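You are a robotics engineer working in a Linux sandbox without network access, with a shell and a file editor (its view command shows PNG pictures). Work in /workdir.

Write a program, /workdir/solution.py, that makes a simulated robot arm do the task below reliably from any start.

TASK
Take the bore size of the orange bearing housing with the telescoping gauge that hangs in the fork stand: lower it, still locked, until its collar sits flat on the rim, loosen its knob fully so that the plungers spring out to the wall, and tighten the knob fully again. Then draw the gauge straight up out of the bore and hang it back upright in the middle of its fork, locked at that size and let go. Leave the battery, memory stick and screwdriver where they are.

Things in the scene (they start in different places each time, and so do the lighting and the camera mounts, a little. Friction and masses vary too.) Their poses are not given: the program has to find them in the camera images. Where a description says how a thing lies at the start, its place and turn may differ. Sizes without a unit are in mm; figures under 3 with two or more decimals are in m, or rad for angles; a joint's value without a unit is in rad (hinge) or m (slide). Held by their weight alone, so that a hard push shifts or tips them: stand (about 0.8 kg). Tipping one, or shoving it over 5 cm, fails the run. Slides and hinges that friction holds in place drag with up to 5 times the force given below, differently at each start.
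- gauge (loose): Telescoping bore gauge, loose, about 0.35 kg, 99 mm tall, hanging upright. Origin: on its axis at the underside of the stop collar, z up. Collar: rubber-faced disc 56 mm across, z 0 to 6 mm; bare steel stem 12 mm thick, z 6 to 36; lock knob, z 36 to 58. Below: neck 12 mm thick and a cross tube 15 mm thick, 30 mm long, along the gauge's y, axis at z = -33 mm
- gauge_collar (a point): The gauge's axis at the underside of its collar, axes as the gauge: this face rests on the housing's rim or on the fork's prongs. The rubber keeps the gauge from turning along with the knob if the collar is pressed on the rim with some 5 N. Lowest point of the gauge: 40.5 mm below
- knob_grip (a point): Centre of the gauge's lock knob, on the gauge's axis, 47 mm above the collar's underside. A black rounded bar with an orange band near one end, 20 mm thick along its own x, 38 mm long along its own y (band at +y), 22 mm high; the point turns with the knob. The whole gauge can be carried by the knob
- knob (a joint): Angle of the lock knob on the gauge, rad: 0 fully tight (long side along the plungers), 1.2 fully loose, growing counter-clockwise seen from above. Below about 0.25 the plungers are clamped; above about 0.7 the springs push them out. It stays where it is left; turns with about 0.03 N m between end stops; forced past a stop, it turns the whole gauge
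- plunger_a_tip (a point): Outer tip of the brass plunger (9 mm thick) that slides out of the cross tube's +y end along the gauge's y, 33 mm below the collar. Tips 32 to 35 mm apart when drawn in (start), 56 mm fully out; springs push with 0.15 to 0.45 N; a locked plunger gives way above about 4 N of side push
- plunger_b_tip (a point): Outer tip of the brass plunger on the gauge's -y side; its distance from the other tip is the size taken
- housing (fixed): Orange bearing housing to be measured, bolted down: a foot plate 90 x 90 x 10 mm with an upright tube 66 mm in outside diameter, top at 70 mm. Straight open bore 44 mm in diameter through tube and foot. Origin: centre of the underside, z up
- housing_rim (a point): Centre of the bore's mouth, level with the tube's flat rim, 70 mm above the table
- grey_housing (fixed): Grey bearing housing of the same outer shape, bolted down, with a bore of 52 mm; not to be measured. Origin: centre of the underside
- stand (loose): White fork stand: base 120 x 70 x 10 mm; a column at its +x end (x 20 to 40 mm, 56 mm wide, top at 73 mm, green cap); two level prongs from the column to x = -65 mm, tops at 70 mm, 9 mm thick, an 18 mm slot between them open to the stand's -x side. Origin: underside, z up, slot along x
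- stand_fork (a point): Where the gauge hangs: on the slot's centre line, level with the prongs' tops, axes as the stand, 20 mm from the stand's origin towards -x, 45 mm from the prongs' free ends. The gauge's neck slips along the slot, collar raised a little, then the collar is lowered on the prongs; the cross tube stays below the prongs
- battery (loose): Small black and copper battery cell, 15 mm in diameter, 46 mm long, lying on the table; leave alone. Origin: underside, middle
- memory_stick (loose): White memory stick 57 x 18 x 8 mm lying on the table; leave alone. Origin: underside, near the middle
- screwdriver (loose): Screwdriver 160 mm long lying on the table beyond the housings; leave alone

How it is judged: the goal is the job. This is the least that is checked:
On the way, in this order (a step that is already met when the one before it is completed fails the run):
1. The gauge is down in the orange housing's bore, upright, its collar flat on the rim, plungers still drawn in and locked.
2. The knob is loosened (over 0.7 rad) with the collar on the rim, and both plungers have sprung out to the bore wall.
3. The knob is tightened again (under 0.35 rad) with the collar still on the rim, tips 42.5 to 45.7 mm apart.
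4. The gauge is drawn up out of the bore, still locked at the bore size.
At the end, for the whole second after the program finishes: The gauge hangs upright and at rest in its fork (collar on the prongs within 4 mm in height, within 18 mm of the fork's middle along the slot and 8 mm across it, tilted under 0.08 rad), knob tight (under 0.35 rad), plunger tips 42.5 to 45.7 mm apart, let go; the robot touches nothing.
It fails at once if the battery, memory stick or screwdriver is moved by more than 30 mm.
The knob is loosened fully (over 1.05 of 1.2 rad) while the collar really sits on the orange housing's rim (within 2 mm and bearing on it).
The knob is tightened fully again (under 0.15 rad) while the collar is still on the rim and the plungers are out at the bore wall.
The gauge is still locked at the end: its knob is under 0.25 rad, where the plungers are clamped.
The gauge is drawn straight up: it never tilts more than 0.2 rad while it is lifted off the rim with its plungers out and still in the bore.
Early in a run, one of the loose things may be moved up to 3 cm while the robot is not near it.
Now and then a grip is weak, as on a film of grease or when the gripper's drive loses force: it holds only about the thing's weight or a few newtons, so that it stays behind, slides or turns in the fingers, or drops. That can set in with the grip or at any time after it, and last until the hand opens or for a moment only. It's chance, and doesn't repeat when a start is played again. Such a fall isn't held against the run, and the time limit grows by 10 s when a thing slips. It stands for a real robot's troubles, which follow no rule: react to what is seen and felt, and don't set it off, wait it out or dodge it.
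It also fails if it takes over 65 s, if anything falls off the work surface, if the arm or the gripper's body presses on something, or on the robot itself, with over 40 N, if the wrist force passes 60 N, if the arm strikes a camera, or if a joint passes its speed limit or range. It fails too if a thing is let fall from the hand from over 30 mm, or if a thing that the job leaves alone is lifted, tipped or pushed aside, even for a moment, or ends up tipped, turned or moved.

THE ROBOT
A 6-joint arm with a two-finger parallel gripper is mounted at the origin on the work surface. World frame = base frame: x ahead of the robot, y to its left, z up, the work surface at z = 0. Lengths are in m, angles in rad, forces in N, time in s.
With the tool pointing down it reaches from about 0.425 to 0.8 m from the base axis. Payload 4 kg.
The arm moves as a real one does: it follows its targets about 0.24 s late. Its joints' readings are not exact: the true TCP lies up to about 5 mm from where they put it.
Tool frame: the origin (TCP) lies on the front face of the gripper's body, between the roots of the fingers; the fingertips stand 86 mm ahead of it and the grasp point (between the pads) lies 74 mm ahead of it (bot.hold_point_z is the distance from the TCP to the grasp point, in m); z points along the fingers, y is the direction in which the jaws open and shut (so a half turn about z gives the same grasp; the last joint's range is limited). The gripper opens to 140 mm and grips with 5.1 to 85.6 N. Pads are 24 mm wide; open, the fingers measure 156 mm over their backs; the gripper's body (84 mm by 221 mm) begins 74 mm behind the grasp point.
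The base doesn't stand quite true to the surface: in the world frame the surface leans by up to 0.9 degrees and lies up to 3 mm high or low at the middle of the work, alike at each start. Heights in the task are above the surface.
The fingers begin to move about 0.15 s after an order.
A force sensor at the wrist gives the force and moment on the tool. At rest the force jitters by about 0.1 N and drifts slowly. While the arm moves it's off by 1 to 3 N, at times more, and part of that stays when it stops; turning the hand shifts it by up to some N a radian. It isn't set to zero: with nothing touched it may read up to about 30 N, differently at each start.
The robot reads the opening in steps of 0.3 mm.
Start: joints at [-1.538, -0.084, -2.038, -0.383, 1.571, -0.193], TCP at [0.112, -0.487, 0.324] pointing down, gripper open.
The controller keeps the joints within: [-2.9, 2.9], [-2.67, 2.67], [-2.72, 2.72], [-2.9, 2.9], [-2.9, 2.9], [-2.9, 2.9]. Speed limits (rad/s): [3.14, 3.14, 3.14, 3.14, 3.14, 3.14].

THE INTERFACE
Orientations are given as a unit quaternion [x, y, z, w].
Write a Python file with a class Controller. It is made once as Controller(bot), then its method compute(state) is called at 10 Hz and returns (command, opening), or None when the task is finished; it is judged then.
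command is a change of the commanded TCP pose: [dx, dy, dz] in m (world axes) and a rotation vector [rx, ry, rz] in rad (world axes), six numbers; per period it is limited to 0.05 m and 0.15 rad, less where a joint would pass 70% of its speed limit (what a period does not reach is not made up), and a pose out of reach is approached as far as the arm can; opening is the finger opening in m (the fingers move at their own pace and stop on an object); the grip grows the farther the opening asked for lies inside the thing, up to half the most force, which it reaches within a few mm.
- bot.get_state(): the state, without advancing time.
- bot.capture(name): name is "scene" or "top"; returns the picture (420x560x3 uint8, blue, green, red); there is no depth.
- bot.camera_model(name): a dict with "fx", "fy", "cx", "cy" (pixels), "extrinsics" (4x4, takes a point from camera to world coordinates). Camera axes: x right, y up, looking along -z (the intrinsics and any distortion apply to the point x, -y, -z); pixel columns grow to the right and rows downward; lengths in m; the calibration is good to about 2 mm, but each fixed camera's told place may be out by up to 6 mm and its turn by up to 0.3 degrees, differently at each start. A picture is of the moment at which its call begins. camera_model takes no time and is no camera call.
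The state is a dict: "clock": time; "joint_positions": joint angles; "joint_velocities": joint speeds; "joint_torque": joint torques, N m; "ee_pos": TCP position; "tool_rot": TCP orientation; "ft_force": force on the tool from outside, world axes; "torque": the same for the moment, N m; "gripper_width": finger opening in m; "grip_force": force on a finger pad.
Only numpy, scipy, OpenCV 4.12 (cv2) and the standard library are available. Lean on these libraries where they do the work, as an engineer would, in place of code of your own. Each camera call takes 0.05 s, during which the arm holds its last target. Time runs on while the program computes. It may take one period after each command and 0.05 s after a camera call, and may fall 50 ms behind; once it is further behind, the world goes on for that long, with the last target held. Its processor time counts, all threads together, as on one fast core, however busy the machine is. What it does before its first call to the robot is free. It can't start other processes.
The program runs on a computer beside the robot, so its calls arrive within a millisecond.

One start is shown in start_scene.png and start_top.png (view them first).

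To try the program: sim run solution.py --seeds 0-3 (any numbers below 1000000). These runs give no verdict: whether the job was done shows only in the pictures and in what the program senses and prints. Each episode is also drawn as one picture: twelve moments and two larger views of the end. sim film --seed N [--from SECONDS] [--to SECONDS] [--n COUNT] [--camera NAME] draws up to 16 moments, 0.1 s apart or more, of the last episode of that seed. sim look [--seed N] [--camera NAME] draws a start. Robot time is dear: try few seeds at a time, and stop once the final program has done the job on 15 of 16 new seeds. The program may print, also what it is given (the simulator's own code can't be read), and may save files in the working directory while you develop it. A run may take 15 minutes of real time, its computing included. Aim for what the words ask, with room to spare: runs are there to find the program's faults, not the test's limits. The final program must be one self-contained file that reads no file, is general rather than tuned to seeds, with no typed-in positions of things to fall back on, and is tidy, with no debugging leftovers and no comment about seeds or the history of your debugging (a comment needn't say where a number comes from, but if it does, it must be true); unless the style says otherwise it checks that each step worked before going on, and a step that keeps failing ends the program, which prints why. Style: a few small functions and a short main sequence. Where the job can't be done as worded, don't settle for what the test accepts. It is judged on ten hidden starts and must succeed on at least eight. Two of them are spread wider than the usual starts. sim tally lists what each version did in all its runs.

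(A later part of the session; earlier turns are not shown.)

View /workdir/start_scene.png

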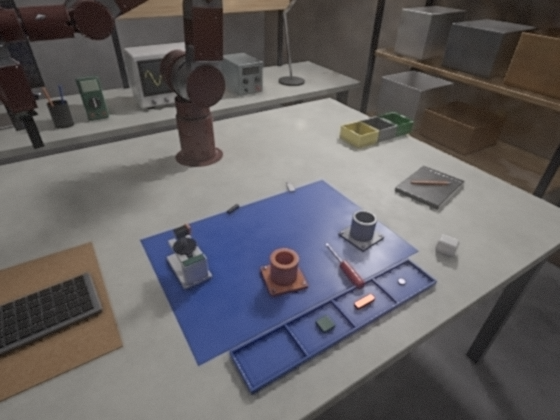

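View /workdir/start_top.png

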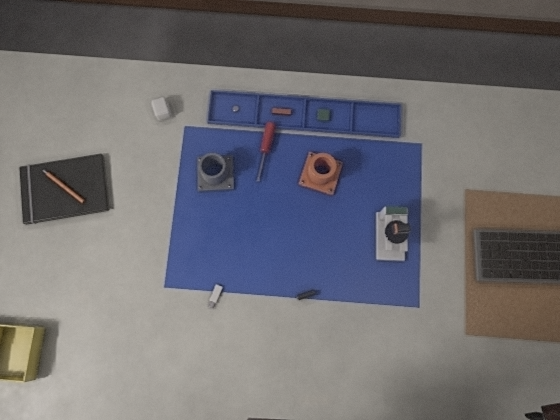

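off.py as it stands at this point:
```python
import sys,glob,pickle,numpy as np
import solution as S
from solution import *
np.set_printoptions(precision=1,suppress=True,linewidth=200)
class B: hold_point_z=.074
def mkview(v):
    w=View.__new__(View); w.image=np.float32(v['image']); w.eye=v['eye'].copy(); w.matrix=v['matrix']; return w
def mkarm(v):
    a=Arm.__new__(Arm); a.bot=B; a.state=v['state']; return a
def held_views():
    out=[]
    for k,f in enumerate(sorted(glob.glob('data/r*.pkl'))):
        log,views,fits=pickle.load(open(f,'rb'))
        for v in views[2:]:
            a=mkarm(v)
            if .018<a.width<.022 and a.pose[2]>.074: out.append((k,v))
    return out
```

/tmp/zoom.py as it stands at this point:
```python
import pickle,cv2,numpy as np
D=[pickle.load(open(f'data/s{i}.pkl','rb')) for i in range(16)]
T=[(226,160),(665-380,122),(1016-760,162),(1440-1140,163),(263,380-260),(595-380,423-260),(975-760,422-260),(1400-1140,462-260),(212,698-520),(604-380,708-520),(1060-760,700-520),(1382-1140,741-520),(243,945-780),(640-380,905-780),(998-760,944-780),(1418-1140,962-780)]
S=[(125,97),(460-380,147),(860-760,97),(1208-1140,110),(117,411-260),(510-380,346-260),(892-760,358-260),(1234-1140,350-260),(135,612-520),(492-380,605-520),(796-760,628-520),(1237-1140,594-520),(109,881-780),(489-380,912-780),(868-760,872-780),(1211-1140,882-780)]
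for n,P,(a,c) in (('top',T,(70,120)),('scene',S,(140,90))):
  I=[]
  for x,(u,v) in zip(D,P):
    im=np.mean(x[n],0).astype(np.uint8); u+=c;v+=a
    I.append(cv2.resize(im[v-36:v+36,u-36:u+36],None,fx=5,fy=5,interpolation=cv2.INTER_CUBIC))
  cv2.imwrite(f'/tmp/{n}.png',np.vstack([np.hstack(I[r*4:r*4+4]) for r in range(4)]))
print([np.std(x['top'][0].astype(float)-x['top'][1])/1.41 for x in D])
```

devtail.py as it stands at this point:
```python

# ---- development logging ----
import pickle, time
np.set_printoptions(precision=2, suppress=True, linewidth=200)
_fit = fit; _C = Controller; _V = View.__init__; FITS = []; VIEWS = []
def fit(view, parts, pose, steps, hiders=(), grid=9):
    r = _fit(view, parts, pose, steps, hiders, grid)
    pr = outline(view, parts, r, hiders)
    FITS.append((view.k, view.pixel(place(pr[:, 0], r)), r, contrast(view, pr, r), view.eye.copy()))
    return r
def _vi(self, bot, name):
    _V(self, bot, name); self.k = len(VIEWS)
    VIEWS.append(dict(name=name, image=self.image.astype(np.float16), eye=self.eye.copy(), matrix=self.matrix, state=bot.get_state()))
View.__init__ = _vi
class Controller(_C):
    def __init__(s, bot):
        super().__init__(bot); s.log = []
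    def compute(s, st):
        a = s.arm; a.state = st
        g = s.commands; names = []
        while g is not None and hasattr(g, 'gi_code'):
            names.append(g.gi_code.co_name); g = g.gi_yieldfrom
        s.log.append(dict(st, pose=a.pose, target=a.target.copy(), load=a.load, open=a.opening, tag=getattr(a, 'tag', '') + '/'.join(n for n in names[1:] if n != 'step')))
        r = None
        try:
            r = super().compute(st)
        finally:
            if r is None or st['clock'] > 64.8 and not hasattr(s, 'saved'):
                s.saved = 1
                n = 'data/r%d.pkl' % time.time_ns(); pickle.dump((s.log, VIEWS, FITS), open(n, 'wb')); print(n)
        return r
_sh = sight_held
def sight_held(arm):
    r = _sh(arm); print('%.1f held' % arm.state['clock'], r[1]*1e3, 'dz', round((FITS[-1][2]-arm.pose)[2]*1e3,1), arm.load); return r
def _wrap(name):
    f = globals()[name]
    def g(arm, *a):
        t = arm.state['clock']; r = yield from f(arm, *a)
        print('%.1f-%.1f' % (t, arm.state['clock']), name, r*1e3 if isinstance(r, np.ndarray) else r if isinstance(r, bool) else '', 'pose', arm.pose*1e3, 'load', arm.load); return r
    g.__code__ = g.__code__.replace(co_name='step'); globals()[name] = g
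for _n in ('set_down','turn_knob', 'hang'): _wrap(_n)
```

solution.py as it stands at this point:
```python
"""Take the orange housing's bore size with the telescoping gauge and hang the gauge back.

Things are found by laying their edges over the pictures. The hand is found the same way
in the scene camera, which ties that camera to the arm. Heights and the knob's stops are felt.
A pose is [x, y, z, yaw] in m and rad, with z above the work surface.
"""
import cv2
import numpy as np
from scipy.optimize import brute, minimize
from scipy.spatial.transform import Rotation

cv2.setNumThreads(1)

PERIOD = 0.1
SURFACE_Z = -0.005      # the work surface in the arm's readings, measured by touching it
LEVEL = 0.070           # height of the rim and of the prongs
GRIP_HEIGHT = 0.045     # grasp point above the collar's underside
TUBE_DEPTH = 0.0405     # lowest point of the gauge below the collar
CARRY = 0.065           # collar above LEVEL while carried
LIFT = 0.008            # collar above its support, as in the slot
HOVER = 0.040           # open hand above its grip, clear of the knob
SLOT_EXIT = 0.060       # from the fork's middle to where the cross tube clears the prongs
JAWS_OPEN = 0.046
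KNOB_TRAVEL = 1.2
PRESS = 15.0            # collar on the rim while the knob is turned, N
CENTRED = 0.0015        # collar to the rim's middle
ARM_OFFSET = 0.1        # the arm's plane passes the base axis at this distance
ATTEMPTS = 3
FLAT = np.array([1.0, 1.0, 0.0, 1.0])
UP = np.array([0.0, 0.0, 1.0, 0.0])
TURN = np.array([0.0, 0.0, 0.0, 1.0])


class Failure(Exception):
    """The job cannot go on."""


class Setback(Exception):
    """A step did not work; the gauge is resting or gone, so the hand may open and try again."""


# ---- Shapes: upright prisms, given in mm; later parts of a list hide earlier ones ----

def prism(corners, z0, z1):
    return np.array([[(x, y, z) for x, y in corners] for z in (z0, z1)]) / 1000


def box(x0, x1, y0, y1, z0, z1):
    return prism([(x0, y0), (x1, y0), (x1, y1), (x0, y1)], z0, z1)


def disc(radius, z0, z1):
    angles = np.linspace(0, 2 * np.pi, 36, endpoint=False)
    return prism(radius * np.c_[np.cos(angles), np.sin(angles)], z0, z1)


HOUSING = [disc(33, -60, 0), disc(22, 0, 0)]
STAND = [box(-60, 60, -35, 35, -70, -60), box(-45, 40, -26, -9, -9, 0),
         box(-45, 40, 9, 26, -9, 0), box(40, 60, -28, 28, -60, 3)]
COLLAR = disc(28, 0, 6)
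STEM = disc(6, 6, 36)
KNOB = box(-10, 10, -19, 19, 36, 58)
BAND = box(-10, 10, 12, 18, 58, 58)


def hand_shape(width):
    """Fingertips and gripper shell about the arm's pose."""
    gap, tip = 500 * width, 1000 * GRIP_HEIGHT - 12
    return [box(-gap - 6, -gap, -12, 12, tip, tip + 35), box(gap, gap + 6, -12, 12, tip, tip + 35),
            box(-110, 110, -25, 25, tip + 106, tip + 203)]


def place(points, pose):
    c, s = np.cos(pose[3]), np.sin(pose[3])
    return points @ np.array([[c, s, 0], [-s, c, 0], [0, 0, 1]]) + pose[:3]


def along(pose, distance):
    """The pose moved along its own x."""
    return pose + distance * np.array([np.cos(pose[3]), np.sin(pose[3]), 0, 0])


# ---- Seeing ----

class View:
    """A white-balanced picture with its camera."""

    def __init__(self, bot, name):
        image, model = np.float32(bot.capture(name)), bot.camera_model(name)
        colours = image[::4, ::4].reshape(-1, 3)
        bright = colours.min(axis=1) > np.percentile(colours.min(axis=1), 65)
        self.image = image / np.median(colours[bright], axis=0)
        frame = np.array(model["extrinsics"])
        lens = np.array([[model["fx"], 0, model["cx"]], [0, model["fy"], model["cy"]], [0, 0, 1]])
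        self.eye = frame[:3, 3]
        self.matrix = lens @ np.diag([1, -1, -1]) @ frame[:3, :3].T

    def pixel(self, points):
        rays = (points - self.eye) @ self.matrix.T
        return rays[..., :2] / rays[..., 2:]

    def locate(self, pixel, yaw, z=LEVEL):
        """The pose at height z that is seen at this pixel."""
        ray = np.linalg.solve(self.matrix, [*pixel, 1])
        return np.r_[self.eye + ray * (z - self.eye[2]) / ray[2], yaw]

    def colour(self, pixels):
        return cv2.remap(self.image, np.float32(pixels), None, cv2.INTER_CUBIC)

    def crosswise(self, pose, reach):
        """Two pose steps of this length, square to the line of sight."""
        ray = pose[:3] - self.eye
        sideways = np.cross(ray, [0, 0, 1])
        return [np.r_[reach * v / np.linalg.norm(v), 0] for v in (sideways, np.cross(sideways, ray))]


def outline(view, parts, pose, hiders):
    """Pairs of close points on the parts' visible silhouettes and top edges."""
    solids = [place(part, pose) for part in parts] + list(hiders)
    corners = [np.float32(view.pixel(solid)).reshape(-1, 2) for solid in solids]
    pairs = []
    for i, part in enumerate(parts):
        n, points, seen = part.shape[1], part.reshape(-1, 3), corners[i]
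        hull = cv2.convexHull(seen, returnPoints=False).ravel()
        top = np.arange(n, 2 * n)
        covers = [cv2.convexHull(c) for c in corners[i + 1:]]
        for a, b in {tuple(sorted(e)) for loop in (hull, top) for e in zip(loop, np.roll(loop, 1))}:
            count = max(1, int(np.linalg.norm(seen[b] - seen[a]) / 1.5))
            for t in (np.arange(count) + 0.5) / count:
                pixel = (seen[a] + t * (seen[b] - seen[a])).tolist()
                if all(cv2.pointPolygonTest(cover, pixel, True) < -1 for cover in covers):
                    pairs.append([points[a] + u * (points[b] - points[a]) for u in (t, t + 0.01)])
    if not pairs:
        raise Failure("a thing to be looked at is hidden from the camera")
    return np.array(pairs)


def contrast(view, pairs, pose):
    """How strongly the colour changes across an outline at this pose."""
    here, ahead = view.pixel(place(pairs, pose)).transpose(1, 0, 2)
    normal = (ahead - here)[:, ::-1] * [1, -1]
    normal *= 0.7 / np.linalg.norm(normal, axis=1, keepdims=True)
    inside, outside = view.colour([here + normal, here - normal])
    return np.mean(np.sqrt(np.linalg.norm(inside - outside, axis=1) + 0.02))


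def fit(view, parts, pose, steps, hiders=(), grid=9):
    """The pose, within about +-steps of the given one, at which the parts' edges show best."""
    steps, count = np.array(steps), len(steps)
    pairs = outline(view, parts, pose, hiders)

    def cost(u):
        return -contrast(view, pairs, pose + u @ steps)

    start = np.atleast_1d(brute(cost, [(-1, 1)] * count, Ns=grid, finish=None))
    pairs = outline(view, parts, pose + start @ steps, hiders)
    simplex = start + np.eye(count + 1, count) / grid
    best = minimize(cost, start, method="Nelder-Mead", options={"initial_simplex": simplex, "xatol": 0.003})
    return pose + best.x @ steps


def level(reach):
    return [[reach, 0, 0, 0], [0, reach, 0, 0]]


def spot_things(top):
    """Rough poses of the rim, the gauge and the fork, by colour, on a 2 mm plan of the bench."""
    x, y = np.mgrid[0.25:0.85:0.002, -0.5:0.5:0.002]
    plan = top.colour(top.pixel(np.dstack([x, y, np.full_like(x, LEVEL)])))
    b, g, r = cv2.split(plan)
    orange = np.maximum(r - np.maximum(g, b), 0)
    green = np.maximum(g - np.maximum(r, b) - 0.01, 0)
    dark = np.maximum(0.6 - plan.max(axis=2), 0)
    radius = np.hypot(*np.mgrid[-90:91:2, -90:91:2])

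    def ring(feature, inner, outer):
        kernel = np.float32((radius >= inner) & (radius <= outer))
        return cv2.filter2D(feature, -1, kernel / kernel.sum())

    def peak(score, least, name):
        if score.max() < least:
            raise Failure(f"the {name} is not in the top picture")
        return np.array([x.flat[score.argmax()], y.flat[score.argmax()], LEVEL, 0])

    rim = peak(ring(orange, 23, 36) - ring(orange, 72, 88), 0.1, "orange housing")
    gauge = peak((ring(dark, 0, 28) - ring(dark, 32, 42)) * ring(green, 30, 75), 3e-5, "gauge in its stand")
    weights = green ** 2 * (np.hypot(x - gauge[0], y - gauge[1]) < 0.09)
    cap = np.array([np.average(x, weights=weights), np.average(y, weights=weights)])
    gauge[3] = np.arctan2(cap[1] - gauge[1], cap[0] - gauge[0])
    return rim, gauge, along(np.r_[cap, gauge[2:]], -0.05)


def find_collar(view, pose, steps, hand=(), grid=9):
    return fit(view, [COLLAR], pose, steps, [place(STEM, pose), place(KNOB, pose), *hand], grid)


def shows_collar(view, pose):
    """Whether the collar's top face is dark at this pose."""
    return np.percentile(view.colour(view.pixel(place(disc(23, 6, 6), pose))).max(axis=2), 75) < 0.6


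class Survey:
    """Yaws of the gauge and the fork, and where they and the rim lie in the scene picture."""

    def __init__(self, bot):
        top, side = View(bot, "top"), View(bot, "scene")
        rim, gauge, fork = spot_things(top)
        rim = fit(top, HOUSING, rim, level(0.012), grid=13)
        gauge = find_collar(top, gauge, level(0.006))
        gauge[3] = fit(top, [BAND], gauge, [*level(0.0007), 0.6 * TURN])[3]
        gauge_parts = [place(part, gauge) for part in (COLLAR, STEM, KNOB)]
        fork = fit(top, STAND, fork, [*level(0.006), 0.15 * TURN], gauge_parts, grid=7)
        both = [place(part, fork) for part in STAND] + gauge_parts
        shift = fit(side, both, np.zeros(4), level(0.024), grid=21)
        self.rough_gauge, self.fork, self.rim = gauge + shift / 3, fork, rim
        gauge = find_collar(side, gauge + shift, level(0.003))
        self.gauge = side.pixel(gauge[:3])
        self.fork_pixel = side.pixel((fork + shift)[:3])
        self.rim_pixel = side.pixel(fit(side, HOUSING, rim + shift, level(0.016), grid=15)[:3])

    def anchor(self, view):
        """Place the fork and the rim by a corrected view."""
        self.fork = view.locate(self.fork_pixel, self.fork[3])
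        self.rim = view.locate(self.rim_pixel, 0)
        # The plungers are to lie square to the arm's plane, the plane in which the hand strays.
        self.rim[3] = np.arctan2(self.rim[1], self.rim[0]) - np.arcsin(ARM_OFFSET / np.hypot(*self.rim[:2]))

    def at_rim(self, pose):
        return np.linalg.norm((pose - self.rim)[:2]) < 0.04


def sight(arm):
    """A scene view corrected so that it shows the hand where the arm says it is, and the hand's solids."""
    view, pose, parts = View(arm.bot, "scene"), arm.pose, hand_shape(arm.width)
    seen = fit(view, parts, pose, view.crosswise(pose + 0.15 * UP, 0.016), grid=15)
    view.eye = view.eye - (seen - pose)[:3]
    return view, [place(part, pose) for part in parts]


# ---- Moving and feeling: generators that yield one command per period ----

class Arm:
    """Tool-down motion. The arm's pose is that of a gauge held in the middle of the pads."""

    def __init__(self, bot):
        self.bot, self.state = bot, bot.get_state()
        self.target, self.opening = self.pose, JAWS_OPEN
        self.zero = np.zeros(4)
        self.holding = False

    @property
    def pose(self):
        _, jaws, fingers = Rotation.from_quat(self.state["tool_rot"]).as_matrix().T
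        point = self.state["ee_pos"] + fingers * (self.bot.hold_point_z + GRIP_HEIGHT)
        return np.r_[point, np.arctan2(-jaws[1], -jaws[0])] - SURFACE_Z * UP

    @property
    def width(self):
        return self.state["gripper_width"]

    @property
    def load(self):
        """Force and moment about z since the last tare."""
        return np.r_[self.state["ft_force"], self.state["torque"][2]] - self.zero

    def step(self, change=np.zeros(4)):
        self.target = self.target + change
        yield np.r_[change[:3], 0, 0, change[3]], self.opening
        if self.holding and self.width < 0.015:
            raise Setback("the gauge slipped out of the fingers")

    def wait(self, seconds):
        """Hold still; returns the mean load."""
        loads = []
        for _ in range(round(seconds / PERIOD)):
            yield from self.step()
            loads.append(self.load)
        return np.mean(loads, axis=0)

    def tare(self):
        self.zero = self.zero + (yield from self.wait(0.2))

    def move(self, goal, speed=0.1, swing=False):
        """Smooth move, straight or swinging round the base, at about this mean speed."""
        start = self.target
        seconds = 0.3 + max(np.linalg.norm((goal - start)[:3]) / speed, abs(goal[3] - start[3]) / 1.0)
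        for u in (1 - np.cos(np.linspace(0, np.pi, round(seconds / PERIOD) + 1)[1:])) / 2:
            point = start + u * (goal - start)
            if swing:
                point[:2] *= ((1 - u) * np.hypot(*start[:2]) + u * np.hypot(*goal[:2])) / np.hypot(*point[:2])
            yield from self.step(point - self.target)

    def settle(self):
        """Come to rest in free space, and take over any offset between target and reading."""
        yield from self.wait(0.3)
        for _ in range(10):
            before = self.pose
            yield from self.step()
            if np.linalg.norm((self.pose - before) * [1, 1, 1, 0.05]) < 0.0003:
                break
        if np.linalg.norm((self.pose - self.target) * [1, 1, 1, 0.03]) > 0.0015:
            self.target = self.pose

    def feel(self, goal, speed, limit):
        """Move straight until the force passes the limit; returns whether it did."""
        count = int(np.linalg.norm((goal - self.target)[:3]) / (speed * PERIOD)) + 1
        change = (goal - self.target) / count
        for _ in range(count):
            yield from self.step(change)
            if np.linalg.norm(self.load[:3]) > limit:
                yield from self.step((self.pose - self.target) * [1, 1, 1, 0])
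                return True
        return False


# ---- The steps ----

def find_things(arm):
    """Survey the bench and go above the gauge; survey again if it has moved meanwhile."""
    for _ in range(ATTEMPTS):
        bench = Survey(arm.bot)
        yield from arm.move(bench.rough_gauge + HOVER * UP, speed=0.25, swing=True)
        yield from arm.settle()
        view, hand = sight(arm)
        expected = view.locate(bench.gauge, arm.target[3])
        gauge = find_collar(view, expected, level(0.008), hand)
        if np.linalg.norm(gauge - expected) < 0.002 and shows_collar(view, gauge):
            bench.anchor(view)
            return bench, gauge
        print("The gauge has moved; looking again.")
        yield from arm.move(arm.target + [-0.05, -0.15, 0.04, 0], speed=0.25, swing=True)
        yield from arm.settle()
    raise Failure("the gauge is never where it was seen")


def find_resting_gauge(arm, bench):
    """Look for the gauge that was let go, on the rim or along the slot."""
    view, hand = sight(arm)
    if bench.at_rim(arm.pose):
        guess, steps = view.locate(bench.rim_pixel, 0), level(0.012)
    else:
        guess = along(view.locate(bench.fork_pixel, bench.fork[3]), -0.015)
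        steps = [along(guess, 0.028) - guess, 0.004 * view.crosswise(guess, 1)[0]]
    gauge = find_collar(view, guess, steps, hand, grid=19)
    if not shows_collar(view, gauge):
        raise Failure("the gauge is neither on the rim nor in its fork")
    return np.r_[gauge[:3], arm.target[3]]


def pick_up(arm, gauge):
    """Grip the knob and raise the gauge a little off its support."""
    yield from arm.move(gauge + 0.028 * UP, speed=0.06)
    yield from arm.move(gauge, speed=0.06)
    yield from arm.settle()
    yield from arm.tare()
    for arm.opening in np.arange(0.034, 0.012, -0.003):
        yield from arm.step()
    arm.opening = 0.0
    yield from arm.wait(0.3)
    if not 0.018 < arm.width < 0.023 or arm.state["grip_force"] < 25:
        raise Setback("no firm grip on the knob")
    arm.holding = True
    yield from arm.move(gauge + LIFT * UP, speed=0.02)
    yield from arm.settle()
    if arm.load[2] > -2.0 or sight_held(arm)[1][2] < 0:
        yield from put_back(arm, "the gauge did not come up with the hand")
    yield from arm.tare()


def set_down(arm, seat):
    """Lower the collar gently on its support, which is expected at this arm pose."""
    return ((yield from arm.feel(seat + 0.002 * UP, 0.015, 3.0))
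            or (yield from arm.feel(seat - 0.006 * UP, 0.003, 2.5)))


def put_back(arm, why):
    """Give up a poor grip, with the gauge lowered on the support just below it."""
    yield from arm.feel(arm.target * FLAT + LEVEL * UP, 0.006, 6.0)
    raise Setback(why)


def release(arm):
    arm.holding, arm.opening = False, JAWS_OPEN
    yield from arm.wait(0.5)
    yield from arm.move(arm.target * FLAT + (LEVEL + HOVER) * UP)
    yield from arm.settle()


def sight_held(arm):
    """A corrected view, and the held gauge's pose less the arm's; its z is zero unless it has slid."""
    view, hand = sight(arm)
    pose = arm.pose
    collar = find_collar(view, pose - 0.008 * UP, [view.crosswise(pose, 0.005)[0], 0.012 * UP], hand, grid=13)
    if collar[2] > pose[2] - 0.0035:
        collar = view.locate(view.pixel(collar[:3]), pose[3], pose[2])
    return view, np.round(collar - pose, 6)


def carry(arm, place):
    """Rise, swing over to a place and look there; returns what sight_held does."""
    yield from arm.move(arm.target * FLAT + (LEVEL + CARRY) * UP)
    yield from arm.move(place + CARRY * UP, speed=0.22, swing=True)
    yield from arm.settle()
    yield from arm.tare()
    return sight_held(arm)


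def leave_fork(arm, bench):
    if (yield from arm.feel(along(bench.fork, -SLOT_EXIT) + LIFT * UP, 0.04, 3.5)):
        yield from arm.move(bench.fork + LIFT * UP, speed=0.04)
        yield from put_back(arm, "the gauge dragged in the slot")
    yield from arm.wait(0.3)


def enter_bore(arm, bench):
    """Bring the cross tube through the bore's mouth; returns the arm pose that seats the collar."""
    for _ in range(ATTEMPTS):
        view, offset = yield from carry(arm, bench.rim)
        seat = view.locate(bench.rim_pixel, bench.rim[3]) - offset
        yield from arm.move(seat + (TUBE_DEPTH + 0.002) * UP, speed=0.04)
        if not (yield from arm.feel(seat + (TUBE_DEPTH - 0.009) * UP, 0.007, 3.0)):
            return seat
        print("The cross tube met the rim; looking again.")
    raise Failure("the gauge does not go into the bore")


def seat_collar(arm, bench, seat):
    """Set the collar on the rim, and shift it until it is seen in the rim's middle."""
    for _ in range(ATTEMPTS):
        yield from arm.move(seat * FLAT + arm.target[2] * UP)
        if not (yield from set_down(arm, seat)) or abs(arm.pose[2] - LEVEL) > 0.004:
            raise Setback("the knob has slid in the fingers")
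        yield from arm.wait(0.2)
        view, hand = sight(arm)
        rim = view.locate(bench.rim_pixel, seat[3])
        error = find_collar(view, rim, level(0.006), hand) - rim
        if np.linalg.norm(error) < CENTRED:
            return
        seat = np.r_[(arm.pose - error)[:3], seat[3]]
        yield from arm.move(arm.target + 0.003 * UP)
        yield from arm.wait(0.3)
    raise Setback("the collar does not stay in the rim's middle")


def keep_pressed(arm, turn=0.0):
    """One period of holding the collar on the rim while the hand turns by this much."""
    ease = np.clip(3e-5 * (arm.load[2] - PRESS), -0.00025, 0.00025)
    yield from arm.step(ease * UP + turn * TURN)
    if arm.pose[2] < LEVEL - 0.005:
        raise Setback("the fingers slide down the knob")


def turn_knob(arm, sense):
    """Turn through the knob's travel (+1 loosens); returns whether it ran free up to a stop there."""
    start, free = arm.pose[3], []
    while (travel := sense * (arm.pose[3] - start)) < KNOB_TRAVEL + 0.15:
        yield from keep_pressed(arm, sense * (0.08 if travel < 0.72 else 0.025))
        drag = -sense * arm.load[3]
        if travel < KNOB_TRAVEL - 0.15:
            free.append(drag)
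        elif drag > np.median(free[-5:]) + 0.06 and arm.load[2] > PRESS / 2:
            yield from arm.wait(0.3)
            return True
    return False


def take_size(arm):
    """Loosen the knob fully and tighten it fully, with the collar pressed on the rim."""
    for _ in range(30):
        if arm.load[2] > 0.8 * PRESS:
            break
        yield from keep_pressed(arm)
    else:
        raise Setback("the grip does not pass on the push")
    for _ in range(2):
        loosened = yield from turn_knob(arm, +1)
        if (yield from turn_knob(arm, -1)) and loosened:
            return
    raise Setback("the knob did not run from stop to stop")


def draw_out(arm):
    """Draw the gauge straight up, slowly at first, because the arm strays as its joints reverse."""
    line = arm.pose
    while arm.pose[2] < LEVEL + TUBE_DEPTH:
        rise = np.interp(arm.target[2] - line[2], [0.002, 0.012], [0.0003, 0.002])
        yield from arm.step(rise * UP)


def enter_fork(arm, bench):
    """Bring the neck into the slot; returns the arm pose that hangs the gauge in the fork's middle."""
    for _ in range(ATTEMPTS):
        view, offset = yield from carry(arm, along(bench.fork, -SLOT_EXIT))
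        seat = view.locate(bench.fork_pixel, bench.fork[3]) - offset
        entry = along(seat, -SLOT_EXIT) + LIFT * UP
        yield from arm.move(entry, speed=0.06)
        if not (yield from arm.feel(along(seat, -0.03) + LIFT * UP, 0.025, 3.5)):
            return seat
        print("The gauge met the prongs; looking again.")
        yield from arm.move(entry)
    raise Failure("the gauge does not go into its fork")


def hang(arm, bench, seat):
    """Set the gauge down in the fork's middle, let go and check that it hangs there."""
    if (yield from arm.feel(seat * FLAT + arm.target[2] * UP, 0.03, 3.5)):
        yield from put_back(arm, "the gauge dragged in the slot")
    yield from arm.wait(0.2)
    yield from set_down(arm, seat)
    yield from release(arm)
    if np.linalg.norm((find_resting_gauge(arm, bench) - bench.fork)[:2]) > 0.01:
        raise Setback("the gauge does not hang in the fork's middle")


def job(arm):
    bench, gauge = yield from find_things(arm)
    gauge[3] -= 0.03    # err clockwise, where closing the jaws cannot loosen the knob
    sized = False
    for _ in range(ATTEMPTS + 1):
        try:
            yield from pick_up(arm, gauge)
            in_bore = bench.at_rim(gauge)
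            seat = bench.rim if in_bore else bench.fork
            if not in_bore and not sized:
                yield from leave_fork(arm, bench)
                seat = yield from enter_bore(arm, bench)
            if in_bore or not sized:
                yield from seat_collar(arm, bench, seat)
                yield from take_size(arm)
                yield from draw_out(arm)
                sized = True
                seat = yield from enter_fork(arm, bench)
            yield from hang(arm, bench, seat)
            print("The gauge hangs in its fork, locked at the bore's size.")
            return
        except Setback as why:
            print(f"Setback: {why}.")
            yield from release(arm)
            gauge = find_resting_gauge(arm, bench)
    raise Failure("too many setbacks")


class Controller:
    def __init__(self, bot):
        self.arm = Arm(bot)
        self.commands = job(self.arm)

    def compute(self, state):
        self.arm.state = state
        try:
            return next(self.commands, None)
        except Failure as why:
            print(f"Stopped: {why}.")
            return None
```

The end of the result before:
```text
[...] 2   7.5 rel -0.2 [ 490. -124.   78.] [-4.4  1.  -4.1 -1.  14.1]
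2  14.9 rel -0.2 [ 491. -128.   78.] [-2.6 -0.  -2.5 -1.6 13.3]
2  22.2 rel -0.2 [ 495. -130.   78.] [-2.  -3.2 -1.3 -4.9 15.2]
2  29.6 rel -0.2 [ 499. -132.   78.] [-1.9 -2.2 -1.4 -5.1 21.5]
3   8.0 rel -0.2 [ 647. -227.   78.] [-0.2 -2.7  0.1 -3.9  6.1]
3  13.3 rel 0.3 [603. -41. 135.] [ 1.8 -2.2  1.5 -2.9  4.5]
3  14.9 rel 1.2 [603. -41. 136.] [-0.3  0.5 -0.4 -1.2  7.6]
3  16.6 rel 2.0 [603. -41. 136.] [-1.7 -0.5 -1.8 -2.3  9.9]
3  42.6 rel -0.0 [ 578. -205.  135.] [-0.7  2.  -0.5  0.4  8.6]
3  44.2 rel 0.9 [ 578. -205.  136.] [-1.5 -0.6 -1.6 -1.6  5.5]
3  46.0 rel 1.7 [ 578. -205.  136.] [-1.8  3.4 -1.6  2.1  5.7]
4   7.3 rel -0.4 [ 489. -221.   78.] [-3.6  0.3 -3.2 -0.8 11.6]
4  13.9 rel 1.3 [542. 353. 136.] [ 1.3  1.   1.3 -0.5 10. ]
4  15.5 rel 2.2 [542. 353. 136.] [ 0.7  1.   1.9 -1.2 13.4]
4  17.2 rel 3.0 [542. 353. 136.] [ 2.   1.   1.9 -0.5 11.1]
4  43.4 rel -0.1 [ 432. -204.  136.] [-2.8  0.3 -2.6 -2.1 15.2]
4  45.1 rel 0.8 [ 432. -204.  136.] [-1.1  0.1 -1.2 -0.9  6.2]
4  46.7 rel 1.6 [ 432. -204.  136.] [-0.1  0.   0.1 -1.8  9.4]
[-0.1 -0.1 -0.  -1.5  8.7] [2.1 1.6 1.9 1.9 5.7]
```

```bash
cd /workdir; cat > solution.py <<'E'
"""Take the orange housing's bore size with the telescoping gauge and hang the gauge back.

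Things are found by laying their edges over the pictures. The hand is found the same way in
the scene camera, which ties that camera to the arm. The bore's middle, the supports and the
knob's stops are felt. A pose is [x, y, z, yaw] in m and rad, with z above the work surface.
"""
import cv2
import numpy as np
from scipy.optimize import brute, minimize
from scipy.spatial.transform import Rotation

cv2.setNumThreads(1)

PERIOD = 0.1
SURFACE_Z = -0.005      # the work surface in the arm's readings, measured by touching it
ARM_OFFSET = 0.1        # the arm's plane passes the base axis at this distance
LEVEL = 0.070           # height of the rim and of the prongs
GRIP_HEIGHT = 0.045     # grasp point above the collar's underside
TUBE_DEPTH = 0.0405     # lowest point of the gauge below the collar
HOVER = 0.040           # open hand above its grip, clear of the knob
LIFT = 0.009            # collar above its support, as in the slot
CARRY = 0.065           # collar above LEVEL while carried
SLOT_EXIT = 0.060       # from the fork's middle to where the cross tube clears the prongs
SLID = 0.0045           # a gauge this much too low has slid in the fingers
JAWS_OPEN = 0.046
KNOB_TRAVEL = 1.2
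PRESS = 14.0            # collar on the rim while the knob is turned, N
ATTEMPTS = 4
NUDGES = (0.0, 0.0025, -0.0025)     # sideways shifts tried at an opening

UP = np.array([0.0, 0.0, 1.0, 0.0])
TURN = np.array([0.0, 0.0, 0.0, 1.0])


class Failure(Exception):
    """The job cannot go on."""


class Setback(Exception):
    """A step did not work; the gauge is resting or gone, so the hand may open and try again."""


def shifted(pose, x=0.0, y=0.0):
    """The pose moved along its own axes."""
    return np.r_[place(np.array([x, y, 0.0]), pose), pose[3]]


def at_height(pose, z):
    return np.r_[pose[:2], z, pose[3]]


def place(points, pose):
    c, s = np.cos(pose[3]), np.sin(pose[3])
    return points @ np.array([[c, s, 0], [-s, c, 0], [0, 0, 1]]) + pose[:3]


# ---- Shapes as the cameras see them: upright prisms in mm, later parts hiding earlier ones ----

def prism(corners, z0, z1):
    return np.array([[(x, y, z) for x, y in corners] for z in (z0, z1)]) / 1000


def box(x0, x1, y0, y1, z0, z1):
    return prism([(x0, y0), (x1, y0), (x1, y1), (x0, y1)], z0, z1)


def disc(radius, z0, z1):
    angles = np.linspace(0, 2 * np.pi, 36, endpoint=False)
    return prism(radius * np.c_[np.cos(angles), np.sin(angles)], z0, z1)


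HOUSING = [disc(33, -60, 0), disc(21.5, 0, 0)]
STAND = [box(-60, 60, -35, 35, -70, -60), box(-45, 40, -26, -9, -9, 0),
         box(-45, 40, 9, 26, -9, 0), box(40, 60, -28, 28, -60, 3)]
COLLAR = disc(27, 4.5, 4.5)
STEM = disc(6, 6, 36)
KNOB = box(-10, 10, -19, 19, 36, 58)
BAND = box(-10, 10, 12, 18, 58, 58)


def hand_shape(width):
    """Fingertips and gripper shell about the arm's pose."""
    gap, tip = 500 * width, 1000 * GRIP_HEIGHT - 12
    return [box(-gap - 6, -gap, -12, 12, tip, tip + 35), box(gap, gap + 6, -12, 12, tip, tip + 35),
            box(-110, 110, -25, 25, tip + 106, tip + 203)]


# ---- Seeing ----

class View:
    """A white-balanced picture with its camera."""

    def __init__(self, bot, name):
        image, model = np.float32(bot.capture(name)), bot.camera_model(name)
        colours = image[::4, ::4].reshape(-1, 3)
        bright = colours.min(axis=1) > np.percentile(colours.min(axis=1), 65)
        self.image = image / np.median(colours[bright], axis=0)
        frame = np.array(model["extrinsics"])
        lens = np.array([[model["fx"], 0, model["cx"]], [0, model["fy"], model["cy"]], [0, 0, 1]])
        self.eye = frame[:3, 3]
        self.matrix = lens @ np.diag([1, -1, -1]) @ frame[:3, :3].T

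    def pixel(self, points):
        rays = (points - self.eye) @ self.matrix.T
        return rays[..., :2] / rays[..., 2:]

    def locate(self, pixel, yaw):
        """The pose at LEVEL that is seen at this pixel."""
        ray = np.linalg.solve(self.matrix, [*pixel, 1])
        return np.r_[self.eye + ray * (LEVEL - self.eye[2]) / ray[2], yaw]

    def colour(self, pixels):
        return cv2.remap(self.image, np.float32(pixels), None, cv2.INTER_CUBIC)

    def crosswise(self, pose, reach):
        """A sideways and an upward pose step of this length, square to the line of sight."""
        ray = pose[:3] - self.eye
        sideways = np.cross(ray, [0, 0, 1])
        return [np.r_[reach * v / np.linalg.norm(v), 0] for v in (sideways, np.cross(sideways, ray))]


def outline(view, parts, pose, hiders):
    """Pairs of close points on the parts' visible silhouettes and top edges."""
    solids = [place(part, pose) for part in parts] + list(hiders)
    corners = [np.float32(view.pixel(solid)).reshape(-1, 2) for solid in solids]
    pairs = []
    for i, part in enumerate(parts):
        points, seen = part.reshape(-1, 3), corners[i]
        loops = [np.arange(part.shape[1], len(points))]
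        if np.ptp(points[:, 2]) > 0:
            loops.append(cv2.convexHull(seen, returnPoints=False).ravel())
        covers = [cv2.convexHull(c) for c in corners[i + 1:]]
        for a, b in {tuple(sorted(edge)) for loop in loops for edge in zip(loop, np.roll(loop, 1))}:
            count = max(1, int(np.linalg.norm(seen[b] - seen[a]) / 1.5))
            for t in (np.arange(count) + 0.5) / count:
                pixel = (seen[a] + t * (seen[b] - seen[a])).tolist()
                if all(cv2.pointPolygonTest(cover, pixel, True) < -1 for cover in covers):
                    pairs.append([points[a] + u * (points[b] - points[a]) for u in (t, t + 0.01)])
    if not pairs:
        raise Failure("a thing to be looked at is hidden from the camera")
    return np.array(pairs)


def contrast(view, pairs, pose):
    """How strongly the colour changes across an outline at this pose."""
    here, ahead = view.pixel(place(pairs, pose)).transpose(1, 0, 2)
    normal = (ahead - here)[:, ::-1] * [1, -1]
    normal *= 0.9 / np.linalg.norm(normal, axis=1, keepdims=True)
    inside, outside = view.colour([here + normal, here - normal])
    return np.mean(np.sqrt(np.linalg.norm(inside - outside, axis=1) + 0.02))


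def fit(view, parts, pose, steps, hiders=(), grid=9):
    """The pose, within about +-steps of the given one, at which the parts' edges show best."""
    steps, count = np.array(steps), len(steps)
    pairs = outline(view, parts, pose, hiders)

    def cost(u):
        return -contrast(view, pairs, pose + u @ steps)

    start = brute(cost, [(-1, 1)] * count, Ns=grid, finish=None)
    simplex = start + np.eye(count + 1, count) / grid
    best = minimize(cost, start, method="Nelder-Mead", bounds=[(-1.5, 1.5)] * count,
                    options={"initial_simplex": simplex, "xatol": 0.003})
    return pose + best.x @ steps


def level(reach):
    """Pose steps of this length along x and y."""
    return [[reach, 0, 0, 0], [0, reach, 0, 0]]


def spot_things(top):
    """Rough poses of the rim, the gauge and the fork, by colour, on a 2 mm plan of the bench."""
    x, y = np.mgrid[0.25:0.85:0.002, -0.5:0.5:0.002]
    plan = top.colour(top.pixel(np.dstack([x, y, np.full_like(x, LEVEL)])))
    b, g, r = cv2.split(plan)
    orange = np.maximum(r - np.maximum(g, b), 0)
    green = np.maximum(g - np.maximum(r, b) - 0.01, 0)
    dark = np.maximum(0.6 - plan.max(axis=2), 0)
    radius = np.hypot(*np.mgrid[-90:91:2, -90:91:2])

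    def ring(feature, inner, outer):
        kernel = np.float32((radius >= inner) & (radius <= outer))
        return cv2.filter2D(feature, -1, kernel / kernel.sum())

    def peak(score, least, name):
        if score.max() < least:
            raise Failure(f"the {name} is not in the top picture")
        return np.array([x.flat[score.argmax()], y.flat[score.argmax()], LEVEL, 0])

    rim = peak(ring(orange, 23, 36) - ring(orange, 72, 88), 0.1, "orange housing")
    gauge = peak((ring(dark, 0, 28) - ring(dark, 32, 42)) * ring(green, 30, 75), 3e-5, "gauge in its stand")
    near = ring(green, 0, 6) * (np.hypot(x - gauge[0], y - gauge[1]) < 0.09)
    cap = near > 0.6 * near.max()
    gauge[3] = np.arctan2(y[cap].mean() - gauge[1], x[cap].mean() - gauge[0])
    return rim, gauge, shifted(np.r_[x[cap].mean(), y[cap].mean(), gauge[2:]], -0.05)


def find_collar(view, pose, steps, hand=(), grid=9):
    return fit(view, [COLLAR], pose, steps, [place(STEM, pose), place(KNOB, pose), *hand], grid)


def shows_collar(view, pose):
    """Whether the collar's dark face is at this pose."""
    return np.percentile(view.colour(view.pixel(place(0.85 * COLLAR, pose))).max(axis=2), 75) < 0.6


class Bench:
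    """The gauge, the fork and the rim: their poses, and their pixels in the scene picture."""

    def __init__(self, bot):
        top, side = View(bot, "top"), View(bot, "scene")
        rim, gauge, fork = spot_things(top)
        self.rim = fit(top, HOUSING, rim, level(0.012), grid=13)
        self.gauge = find_collar(top, gauge, level(0.006))
        self.gauge[3] = fit(top, [BAND], self.gauge, [*level(0.0015), 0.6 * TURN])[3]
        hanging = [place(part, self.gauge) for part in (COLLAR, STEM, KNOB)]
        self.fork = fit(top, STAND, fork, [*level(0.008), 0.15 * TURN], hanging)
        standing = [place(part, self.fork) for part in STAND]
        shift = fit(side, standing + hanging, np.zeros(4), level(0.024), grid=21)
        self.fork_pixel = side.pixel((self.fork + shift)[:3])
        self.gauge_pixel = side.pixel(find_collar(side, self.gauge + shift, level(0.003))[:3])
        self.rim_pixel = side.pixel(fit(side, HOUSING, self.rim + shift, level(0.016), grid=15)[:3])

    def anchor(self, view):
        """Place the fork and the rim by a view that is corrected to the arm."""
        self.fork = view.locate(self.fork_pixel, self.fork[3])
        x, y = view.locate(self.rim_pixel, 0)[:2]
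        # The hand strays within the arm's plane, so the size is taken square to that plane.
        self.sizing_yaw = np.arctan2(y, x) - np.arcsin(ARM_OFFSET / np.hypot(x, y))
        # The plungers have the least room, so they enter along what the camera judges best.
        facing = np.arctan2(view.eye[1] - y, view.eye[0] - x)
        self.rim = np.array([x, y, LEVEL, max(facing, self.sizing_yaw - 1.1)])

    def at_rim(self, pose):
        return np.linalg.norm((pose - self.rim)[:2]) < 0.04


def sight(arm):
    """A scene view corrected to show the hand where the arm says it is, and the hand's solids."""
    view, pose, parts = View(arm.bot, "scene"), arm.pose, hand_shape(arm.width)
    seen = fit(view, parts, pose, view.crosswise(pose + 0.15 * UP, 0.016), grid=15)
    view.eye = view.eye - (seen - pose)[:3]
    return view, [place(part, pose) for part in parts]


def sight_held(arm):
    """A corrected view, and the held gauge's pose less the arm's; its z is zero unless it has slid."""
    view, hand = sight(arm)
    pose = arm.pose
    steps = [view.crosswise(pose, 0.005)[0], 0.012 * UP]
    offset = find_collar(view, pose - 0.008 * UP, steps, hand, grid=13) - pose
    if offset[2] > -SLID:
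        offset[2] = 0.0
    return view, offset


def sight_resting(arm, bench):
    """The pose of the gauge that was let go, on the rim or along the slot; its yaw is the hand's."""
    view, hand = sight(arm)
    if bench.at_rim(arm.pose):
        guess, steps = view.locate(bench.rim_pixel, 0), level(0.010)
    else:
        guess = shifted(view.locate(bench.fork_pixel, bench.fork[3]), -0.015)
        steps = [shifted(guess, x=0.028) - guess, shifted(guess, y=0.004) - guess]
    gauge = find_collar(view, guess, steps, hand, grid=19)
    if not shows_collar(view, gauge):
        raise Failure("the gauge is neither on the rim nor in its fork")
    return np.r_[gauge[:3], arm.target[3]]


# ---- Moving and feeling: generators that yield one command per period ----

class Arm:
    """Tool-down motion. The arm's pose is that of a gauge held in the middle of the pads."""

    def __init__(self, bot):
        self.bot, self.state = bot, bot.get_state()
        self.target, self.opening = self.pose, JAWS_OPEN
        self.zero = np.zeros(4)
        self.holding = False

    @property
    def pose(self):
        _, jaws, fingers = Rotation.from_quat(self.state["tool_rot"]).as_matrix().T
        point = self.state["ee_pos"] + fingers * (self.bot.hold_point_z + GRIP_HEIGHT)
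        return np.r_[point, np.arctan2(-jaws[1], -jaws[0])] - SURFACE_Z * UP

    @property
    def width(self):
        return self.state["gripper_width"]

    @property
    def load(self):
        """Force, and moment about z, since the last tare."""
        return np.r_[self.state["ft_force"], self.state["torque"][2]] - self.zero

    def step(self, change=(0.0, 0.0, 0.0, 0.0)):
        self.target = self.target + change
        yield np.r_[change[:3], 0, 0, change[3]], self.opening
        if self.holding and self.width < 0.015:
            raise Setback("the gauge slipped out of the fingers")

    def wait(self, seconds):
        for _ in range(round(seconds / PERIOD)):
            yield from self.step()

    def tare(self):
        first = self.load
        yield from self.step()
        self.zero = self.zero + (first + self.load) / 2

    def move(self, goal, speed=0.1, swing=False):
        """Smooth move, straight or swinging round the base, at about this mean speed."""
        start = self.target
        seconds = 0.3 + max(np.linalg.norm((goal - start)[:3]) / speed, abs(goal[3] - start[3]) / 1.1)
        for u in (1 - np.cos(np.linspace(0, np.pi, round(seconds / PERIOD) + 1)[1:])) / 2:
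            point = start + u * (goal - start)
            if swing:
                radius = (1 - u) * np.hypot(*start[:2]) + u * np.hypot(*goal[:2])
                point[:2] *= radius / np.hypot(*point[:2])
            yield from self.step(point - self.target)

    def settle(self):
        """Come to rest in free space, and take over any offset between target and reading."""
        yield from self.wait(0.3)
        for _ in range(10):
            before = self.pose
            yield from self.step()
            if np.linalg.norm((self.pose - before) * [1, 1, 1, 0.05]) < 0.0003:
                break
        if np.linalg.norm((self.pose - self.target) * [1, 1, 1, 0.03]) > 0.0015:
            self.target = self.pose

    def feel(self, goal, speed, limit):
        """Move straight until the force passes the limit; returns whether it did."""
        way = goal - self.target
        length = np.linalg.norm(way[:3]) + 1e-9
        count = int(length / (speed * PERIOD)) + 1
        for _ in range(count):
            yield from self.step(way / count)
            if np.linalg.norm(self.load[:3]) > limit:
                heading = np.r_[way[:3] / length, 0]
                yield from self.step(heading * (heading @ (self.pose - self.target)))
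                return True
        return False


# ---- The steps ----

def find_things(arm):
    """Survey the bench and go above the gauge; survey again if it has moved meanwhile."""
    for _ in range(ATTEMPTS):
        bench = Bench(arm.bot)
        yield from arm.move(bench.gauge + HOVER * UP, speed=0.25, swing=True)
        yield from arm.settle()
        view, hand = sight(arm)
        expected = view.locate(bench.gauge_pixel, bench.gauge[3])
        gauge = find_collar(view, expected, level(0.008), hand)
        if np.linalg.norm(gauge - expected) < 0.003 and shows_collar(view, gauge):
            bench.anchor(view)
            return bench, expected - 0.04 * TURN    # erring clockwise cannot loosen the knob
        print("The gauge has moved; stepping aside to look again.")
        yield from arm.move(arm.target + [-0.05, -0.15, 0.04, 0], speed=0.25, swing=True)
        yield from arm.settle()
    raise Failure("the gauge is never where it was seen")


def pick_up(arm, gauge):
    """Grip the knob and raise the gauge a little off its support."""
    yield from arm.move(gauge + 0.030 * UP, speed=0.06)
    yield from arm.move(gauge, speed=0.06)
    yield from arm.settle()
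    yield from arm.tare()
    for arm.opening in np.arange(0.034, 0.012, -0.003):
        yield from arm.step()
    arm.opening = 0.0
    yield from arm.wait(0.2)
    if not 0.018 < arm.width < 0.023 or arm.state["grip_force"] < 25:
        raise Setback("no firm grip on the knob")
    arm.holding = True
    yield from arm.move(gauge + LIFT * UP, speed=0.02)
    yield from arm.settle()
    if arm.load[2] > -2.0 or sight_held(arm)[1][2] < 0:
        yield from put_back(arm, "the gauge did not come up with the hand")
    yield from arm.tare()


def put_back(arm, why):
    """Give up a poor grip, with the gauge lowered on the support below it."""
    yield from arm.feel(at_height(arm.target, LEVEL), 0.008, 6.0)
    raise Setback(why)


def set_down(arm, seat):
    """Lower the collar gently on its support, which is expected at this arm pose."""
    if not (yield from arm.feel(seat + 0.003 * UP, 0.015, 3.0)):
        yield from arm.feel(seat - 0.005 * UP, 0.004, 2.5)


def release(arm):
    arm.holding, arm.opening = False, JAWS_OPEN
    yield from arm.wait(0.4)
    yield from arm.move(at_height(arm.target, LEVEL + HOVER))
    yield from arm.settle()


def carry(arm, goal):
    """Rise, swing over to above the goal and look there; returns what sight_held does."""
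    yield from arm.move(at_height(arm.target, LEVEL + CARRY))
    yield from arm.move(goal + CARRY * UP, speed=0.22, swing=True)
    yield from arm.settle()
    yield from arm.tare()
    return sight_held(arm)


def leave_fork(arm, bench):
    if (yield from arm.feel(shifted(bench.fork, -SLOT_EXIT) + LIFT * UP, 0.04, 3.5)):
        yield from arm.move(bench.fork + LIFT * UP, speed=0.04)
        yield from put_back(arm, "the gauge dragged in the slot")
    yield from arm.wait(0.3)


def enter_bore(arm, bench):
    """Bring the cross tube well into the bore; returns the arm's height for a seated collar."""
    for nudge in NUDGES:
        view, offset = yield from carry(arm, bench.rim)
        seat = shifted(view.locate(bench.rim_pixel, bench.rim[3]) - offset, y=nudge)
        yield from arm.move(seat + (TUBE_DEPTH + 0.004) * UP, speed=0.04)
        if not (yield from arm.feel(seat + (TUBE_DEPTH - 0.010) * UP, 0.008, 3.0)):
            yield from arm.feel(seat + 0.018 * UP, 0.025, 3.0)
            return seat[2]
        print("The cross tube met the rim; looking again.")
    raise Failure("the gauge does not go into the bore")


def centre_in_bore(arm, yaw):
    """Turn to this yaw, touch the wall on both sides of the cross tube and go midway."""
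    yield from arm.move(np.r_[arm.target[:3], yaw])
    yield from arm.wait(0.2)
    yield from arm.tare()
    start, walls = arm.target, []
    for side in (1, -1):
        yield from arm.feel(shifted(arm.target, side * 0.003), 0.012, np.inf)
        if not (yield from arm.feel(shifted(start, side * 0.020), 0.012, 2.5)):
            raise Failure("the bore's wall is not felt")
        walls.append(arm.pose - start)
    across = shifted(start, 1.0) - start
    yield from arm.move(start + across * (across @ np.mean(walls, axis=0)), speed=0.03)


def seat_collar(arm, height):
    """Set the collar on the rim and press it down."""
    yield from set_down(arm, at_height(arm.target, height))
    if arm.pose[2] > LEVEL + SLID:
        raise Setback("the gauge sits too low in the fingers")
    for _ in range(25):
        if arm.load[2] > 0.75 * PRESS:
            return
        yield from keep_pressed(arm)
    raise Setback("the grip does not pass on the push")


def keep_pressed(arm, turn=0.0):
    """One period of holding the collar on the rim while the hand turns by this much."""
    ease = np.clip(3e-5 * (arm.load[2] - PRESS), -0.00025, 0.00025)
    yield from arm.step(ease * UP + turn * TURN)
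    if arm.pose[2] < LEVEL - SLID:
        raise Setback("the fingers slide down the knob")


def turn_knob(arm, sense):
    """Turn through the knob's travel (+1 loosens); returns whether it ran free to a stop there."""
    start, free = arm.pose[3], []
    for _ in range(40):
        travel, drag = sense * (arm.pose[3] - start), -sense * arm.load[3]
        if travel < KNOB_TRAVEL - 0.15:
            free.append(drag)
        elif drag > np.median(free[-5:]) + 0.06 and arm.load[2] > 5:
            yield from arm.wait(0.3)
            return True
        elif travel > KNOB_TRAVEL + 0.15:
            break
        yield from keep_pressed(arm, sense * (0.08 if travel < 0.76 else 0.025))
    return False


def take_size(arm):
    """Loosen the knob fully and tighten it fully."""
    for _ in range(2):
        loosened = yield from turn_knob(arm, +1)
        if (yield from turn_knob(arm, -1)) and loosened:
            return
    raise Setback("the knob did not run from stop to stop")


def draw_out(arm):
    """Draw the gauge straight up, slowly at first, giving way to any push on a plunger."""
    start = arm.pose
    plungers = shifted(start, y=1.0) - start
    while arm.target[2] < LEVEL + TUBE_DEPTH:
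        rise = np.interp(arm.target[2] - start[2], [0.001, 0.010], [0.0004, 0.002])
        push = plungers @ arm.load
        yield from arm.step(rise * UP + 0.0001 * np.sign(push) * (abs(push) > 2.5) * plungers)


def enter_fork(arm, bench):
    """Bring the neck into the slot; returns the arm pose that hangs the gauge in the middle."""
    for nudge in NUDGES:
        view, offset = yield from carry(arm, shifted(bench.fork, -SLOT_EXIT))
        seat = shifted(view.locate(bench.fork_pixel, bench.fork[3]) - offset, y=nudge)
        entry = shifted(seat, -SLOT_EXIT) + LIFT * UP
        yield from arm.move(entry, speed=0.06)
        if not (yield from arm.feel(shifted(seat, -0.03) + LIFT * UP, 0.025, 3.5)):
            return seat
        print("The gauge met the prongs; looking again.")
        yield from arm.move(entry)
    raise Failure("the gauge does not go into its fork")


def hang(arm, bench, seat):
    """Set the gauge down in the fork's middle, let go and check that it hangs there."""
    if (yield from arm.feel(at_height(seat, arm.target[2]), 0.03, 3.5)):
        yield from put_back(arm, "the gauge dragged in the slot")
    yield from set_down(arm, seat)
    yield from release(arm)
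    if np.linalg.norm((sight_resting(arm, bench) - bench.fork)[:2]) > 0.012:
        raise Setback("the gauge does not hang in the fork's middle")


def job(arm):
    bench, gauge = yield from find_things(arm)
    sized = False
    for _ in range(ATTEMPTS):
        try:
            yield from pick_up(arm, gauge)
            in_bore, height, seat = bench.at_rim(gauge), LEVEL, bench.fork
            if not in_bore and not sized:
                yield from leave_fork(arm, bench)
                height = yield from enter_bore(arm, bench)
                if abs(bench.sizing_yaw - bench.rim[3]) > 0.4:
                    yield from centre_in_bore(arm, bench.rim[3])
            if in_bore or not sized:
                yield from centre_in_bore(arm, bench.sizing_yaw)
                yield from seat_collar(arm, height)
                yield from take_size(arm)
                yield from draw_out(arm)
                sized = True
                seat = yield from enter_fork(arm, bench)
            yield from hang(arm, bench, seat)
            print("The gauge hangs in its fork, locked at the bore's size.")
            return
        except Setback as why:
            print(f"Setback: {why}.")
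            yield from release(arm)
            gauge = sight_resting(arm, bench)
    raise Failure("too many setbacks")


class Controller:
    def __init__(self, bot):
        self.arm = Arm(bot)
        self.commands = job(self.arm)

    def compute(self, state):
        self.arm.state = state
        try:
            return next(self.commands, None)
        except Failure as why:
            print(f"Stopped: {why}.")
            return None
E
sed -i "s/for _n in ('set_down','turn_knob', 'hang')/for _n in ('centre_in_bore','seat_collar','turn_knob', 'draw_out', 'hang')/" devtail.py
cat > size.py <<'E'
_cb = centre_in_bore; MID=[]
def centre_in_bore(arm, yaw):
    yield from _cb(arm, yaw); MID.append(arm.target.copy())
def enter_fork(arm, bench):
    yaw = arm.target[3]; c = np.r_[MID[-1][:2], LEVEL, yaw]; d=[]
    ax = shifted(c, y=1.)-c
    for s in (1,-1):
        yield from arm.move(at_height(arm.target, LEVEL+.05), speed=.15)
        yield from arm.move(shifted(c, y=s*.061)+.05*UP, speed=.15)
        yield from arm.move(shifted(c, y=s*.061)+.02*UP, speed=.1)
        yield from arm.settle(); yield from arm.tare()
        yield from arm.feel(shifted(c, y=s*.045)+.02*UP, .004, 1.0)
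        d.append(ax@(arm.pose-c)); print(arm.load)
        yield from arm.move(shifted(c, y=s*.061)+.02*UP, speed=.1)
    print('SIZE', (d[0]-d[1])*1e3-66, 'offset', (d[0]+d[1])*500)
    raise Failure('measured')
E
cat > /tmp/t10.py <<'E'
import sys; sys.path.insert(0,'/workdir')
from off import *
import time
D=[pickle.load(open(f'data/s{i}.pkl','rb')) for i in range(16)]
class Bt:
    def __init__(s,d,k): s.d=d; s.k=k
    def capture(s,n): return s.d[n][s.k]
    def camera_model(s,n): return s.d[n+'_m']
k=np.array([1e3,1e3,1e3,57.3])
for i,d in enumerate(D):
  o=[]
  for j in range(3):
    t=time.time(); b=Bench(Bt(d,j)); t=time.time()-t; w=View(Bt(d,j),'scene'); R=Rotation.from_euler('z',-b.fork[3])
    o.append(np.r_[b.gauge[3]*57.3,b.fork[3]*57.3,R.apply((b.gauge-b.fork)[:3])[:2]*1e3,R.apply((w.locate(b.gauge_pixel,0)-w.locate(b.fork_pixel,0))[:3])[:2]*1e3,(w.locate(b.rim_pixel,0)-b.rim)[:2]*1e3,(w.locate(b.fork_pixel,0)-b.fork)[:2]*1e3])
  print(i,np.mean(o,0),np.ptp(o,axis=0),round(t,2),shows_collar(w,w.locate(b.gauge_pixel,0)),shows_collar(w,w.locate(b.rim_pixel,0)))
E
python3 /tmp/t10.py
```

```text
0 [ -0.8 -19.9   1.5   0.2   2.2   0.3 -13.5   4.5  -9.3  -1.2] [2.  0.1 0.2 0.2 0.9 0.3 0.1 0.  0.3 0.2] 0.34 True False
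1 [ 20.8  18.6  -3.1   0.4  -0.5  -0.9  11.9 -13.3  12.4 -13.5] [1.3 0.1 0.8 0.3 3.5 0.8 0.6 0.3 3.5 0.3] 0.37 True False
2 [-34.6 -16.9  -0.5  -0.3  -0.8  -1.2  -6.5   0.4   1.5   2.9] [0.3 0.1 0.4 0.5 0.7 0.2 0.2 0.2 0.8 0.3] 0.33 True False
3 [-8.5  3.8 -4.8 -1.2 -5.  -2.6  2.6 -1.1  7.1  3.9] [1.1 0.1 0.2 0.2 0.7 0.2 0.2 0.4 0.3 0.3] 0.34 True False
4 [-17.1 -17.3  -1.4  -1.1   0.   -1.2  -4.3  -2.2  -1.9  -4.1] [17.1  0.2  1.3  0.2  1.   0.6  0.2  0.2  1.4  0.5] 0.33 True False
5 [-31.1  -9.1  -5.7  -0.5  -7.5  -2.7   0.2  -4.4   5.7  -4.7] [0.1 0.1 0.2 0.5 0.5 0.6 0.4 0.5 0.5 0.3] 0.34 True False
6 [-3.7 -5.3  3.6 -0.3  4.9 -2.   2.2  0.8  6.  -0. ] [0.2 0.1 0.4 0.3 0.3 0.1 0.3 0.2 0.1 0.2] 0.33 True False
7 [  7.7 -11.3  -2.7   0.4  -3.2  -0.3  -4.6   3.9  -1.4   4.5] [1.4 0.1 0.1 0.1 0.1 0.5 0.1 0.1 0.4 0.1] 0.34 True False
8 [ 8.  11.6  2.2 -0.5  2.1 -2.2 16.1 -7.4 15.   0.3] [1.4 0.1 0.2 0.2 0.4 0.2 0.5 0.2 0.2 0.3] 0.34 True False
9 [ 32.7  10.7   0.    0.9   1.5  -1.8 -10.3  -0.7  -4.9  -1.1] [0.8 0.2 0.1 0.  0.7 0.4 0.3 0.3 0.6 0.6] 0.35 True False
10 [  5.7 -13.7  -0.6  -2.2  -1.8  -2.5   3.8   4.8   7.9   1.8] [0.4 0.1 0.3 0.2 0.5 0.3 0.  0.1 0.3 0.1] 0.34 True False
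11 [-34.8 -19.1  -4.8   0.1  -4.7  -0.7   5.1  -5.1   8.7  -4.9] [0.6 0.2 0.2 0.3 0.6 0.3 0.1 0.1 0.3 0.1] 0.3 True False
12 [-24.6 -13.3  -3.1  -1.2  -4.3  -2.6  11.4  -8.7  13.5  -6. ] [2.  0.3 0.4 0.5 1.1 0.4 0.2 0.3 0.5 0.2] 0.31 True False
13 [-31.   -9.9  -5.7   0.9  -4.9  -1.   -8.6  -5.7  -6.3  -4.3] [1.6 0.2 0.2 0.  3.3 0.8 0.3 0.4 0.4 0.2] 0.33 True False
14 [27.1 14.3 -0.2  0.5  1.8 -2.5  2.5 -3.9  5.  -3.8] [0.4 0.1 0.2 0.2 1.7 1.7 0.4 0.3 2.2 1.4] 0.35 True False
15 [-15.7 -18.5  -1.   -0.7  -2.7  -1.3   4.7  -5.5   9.2  -5.1] [2.9 0.1 0.2 0.1 2.3 0.6 0.3 0.2 0.2 0.3] 0.32 True False
```

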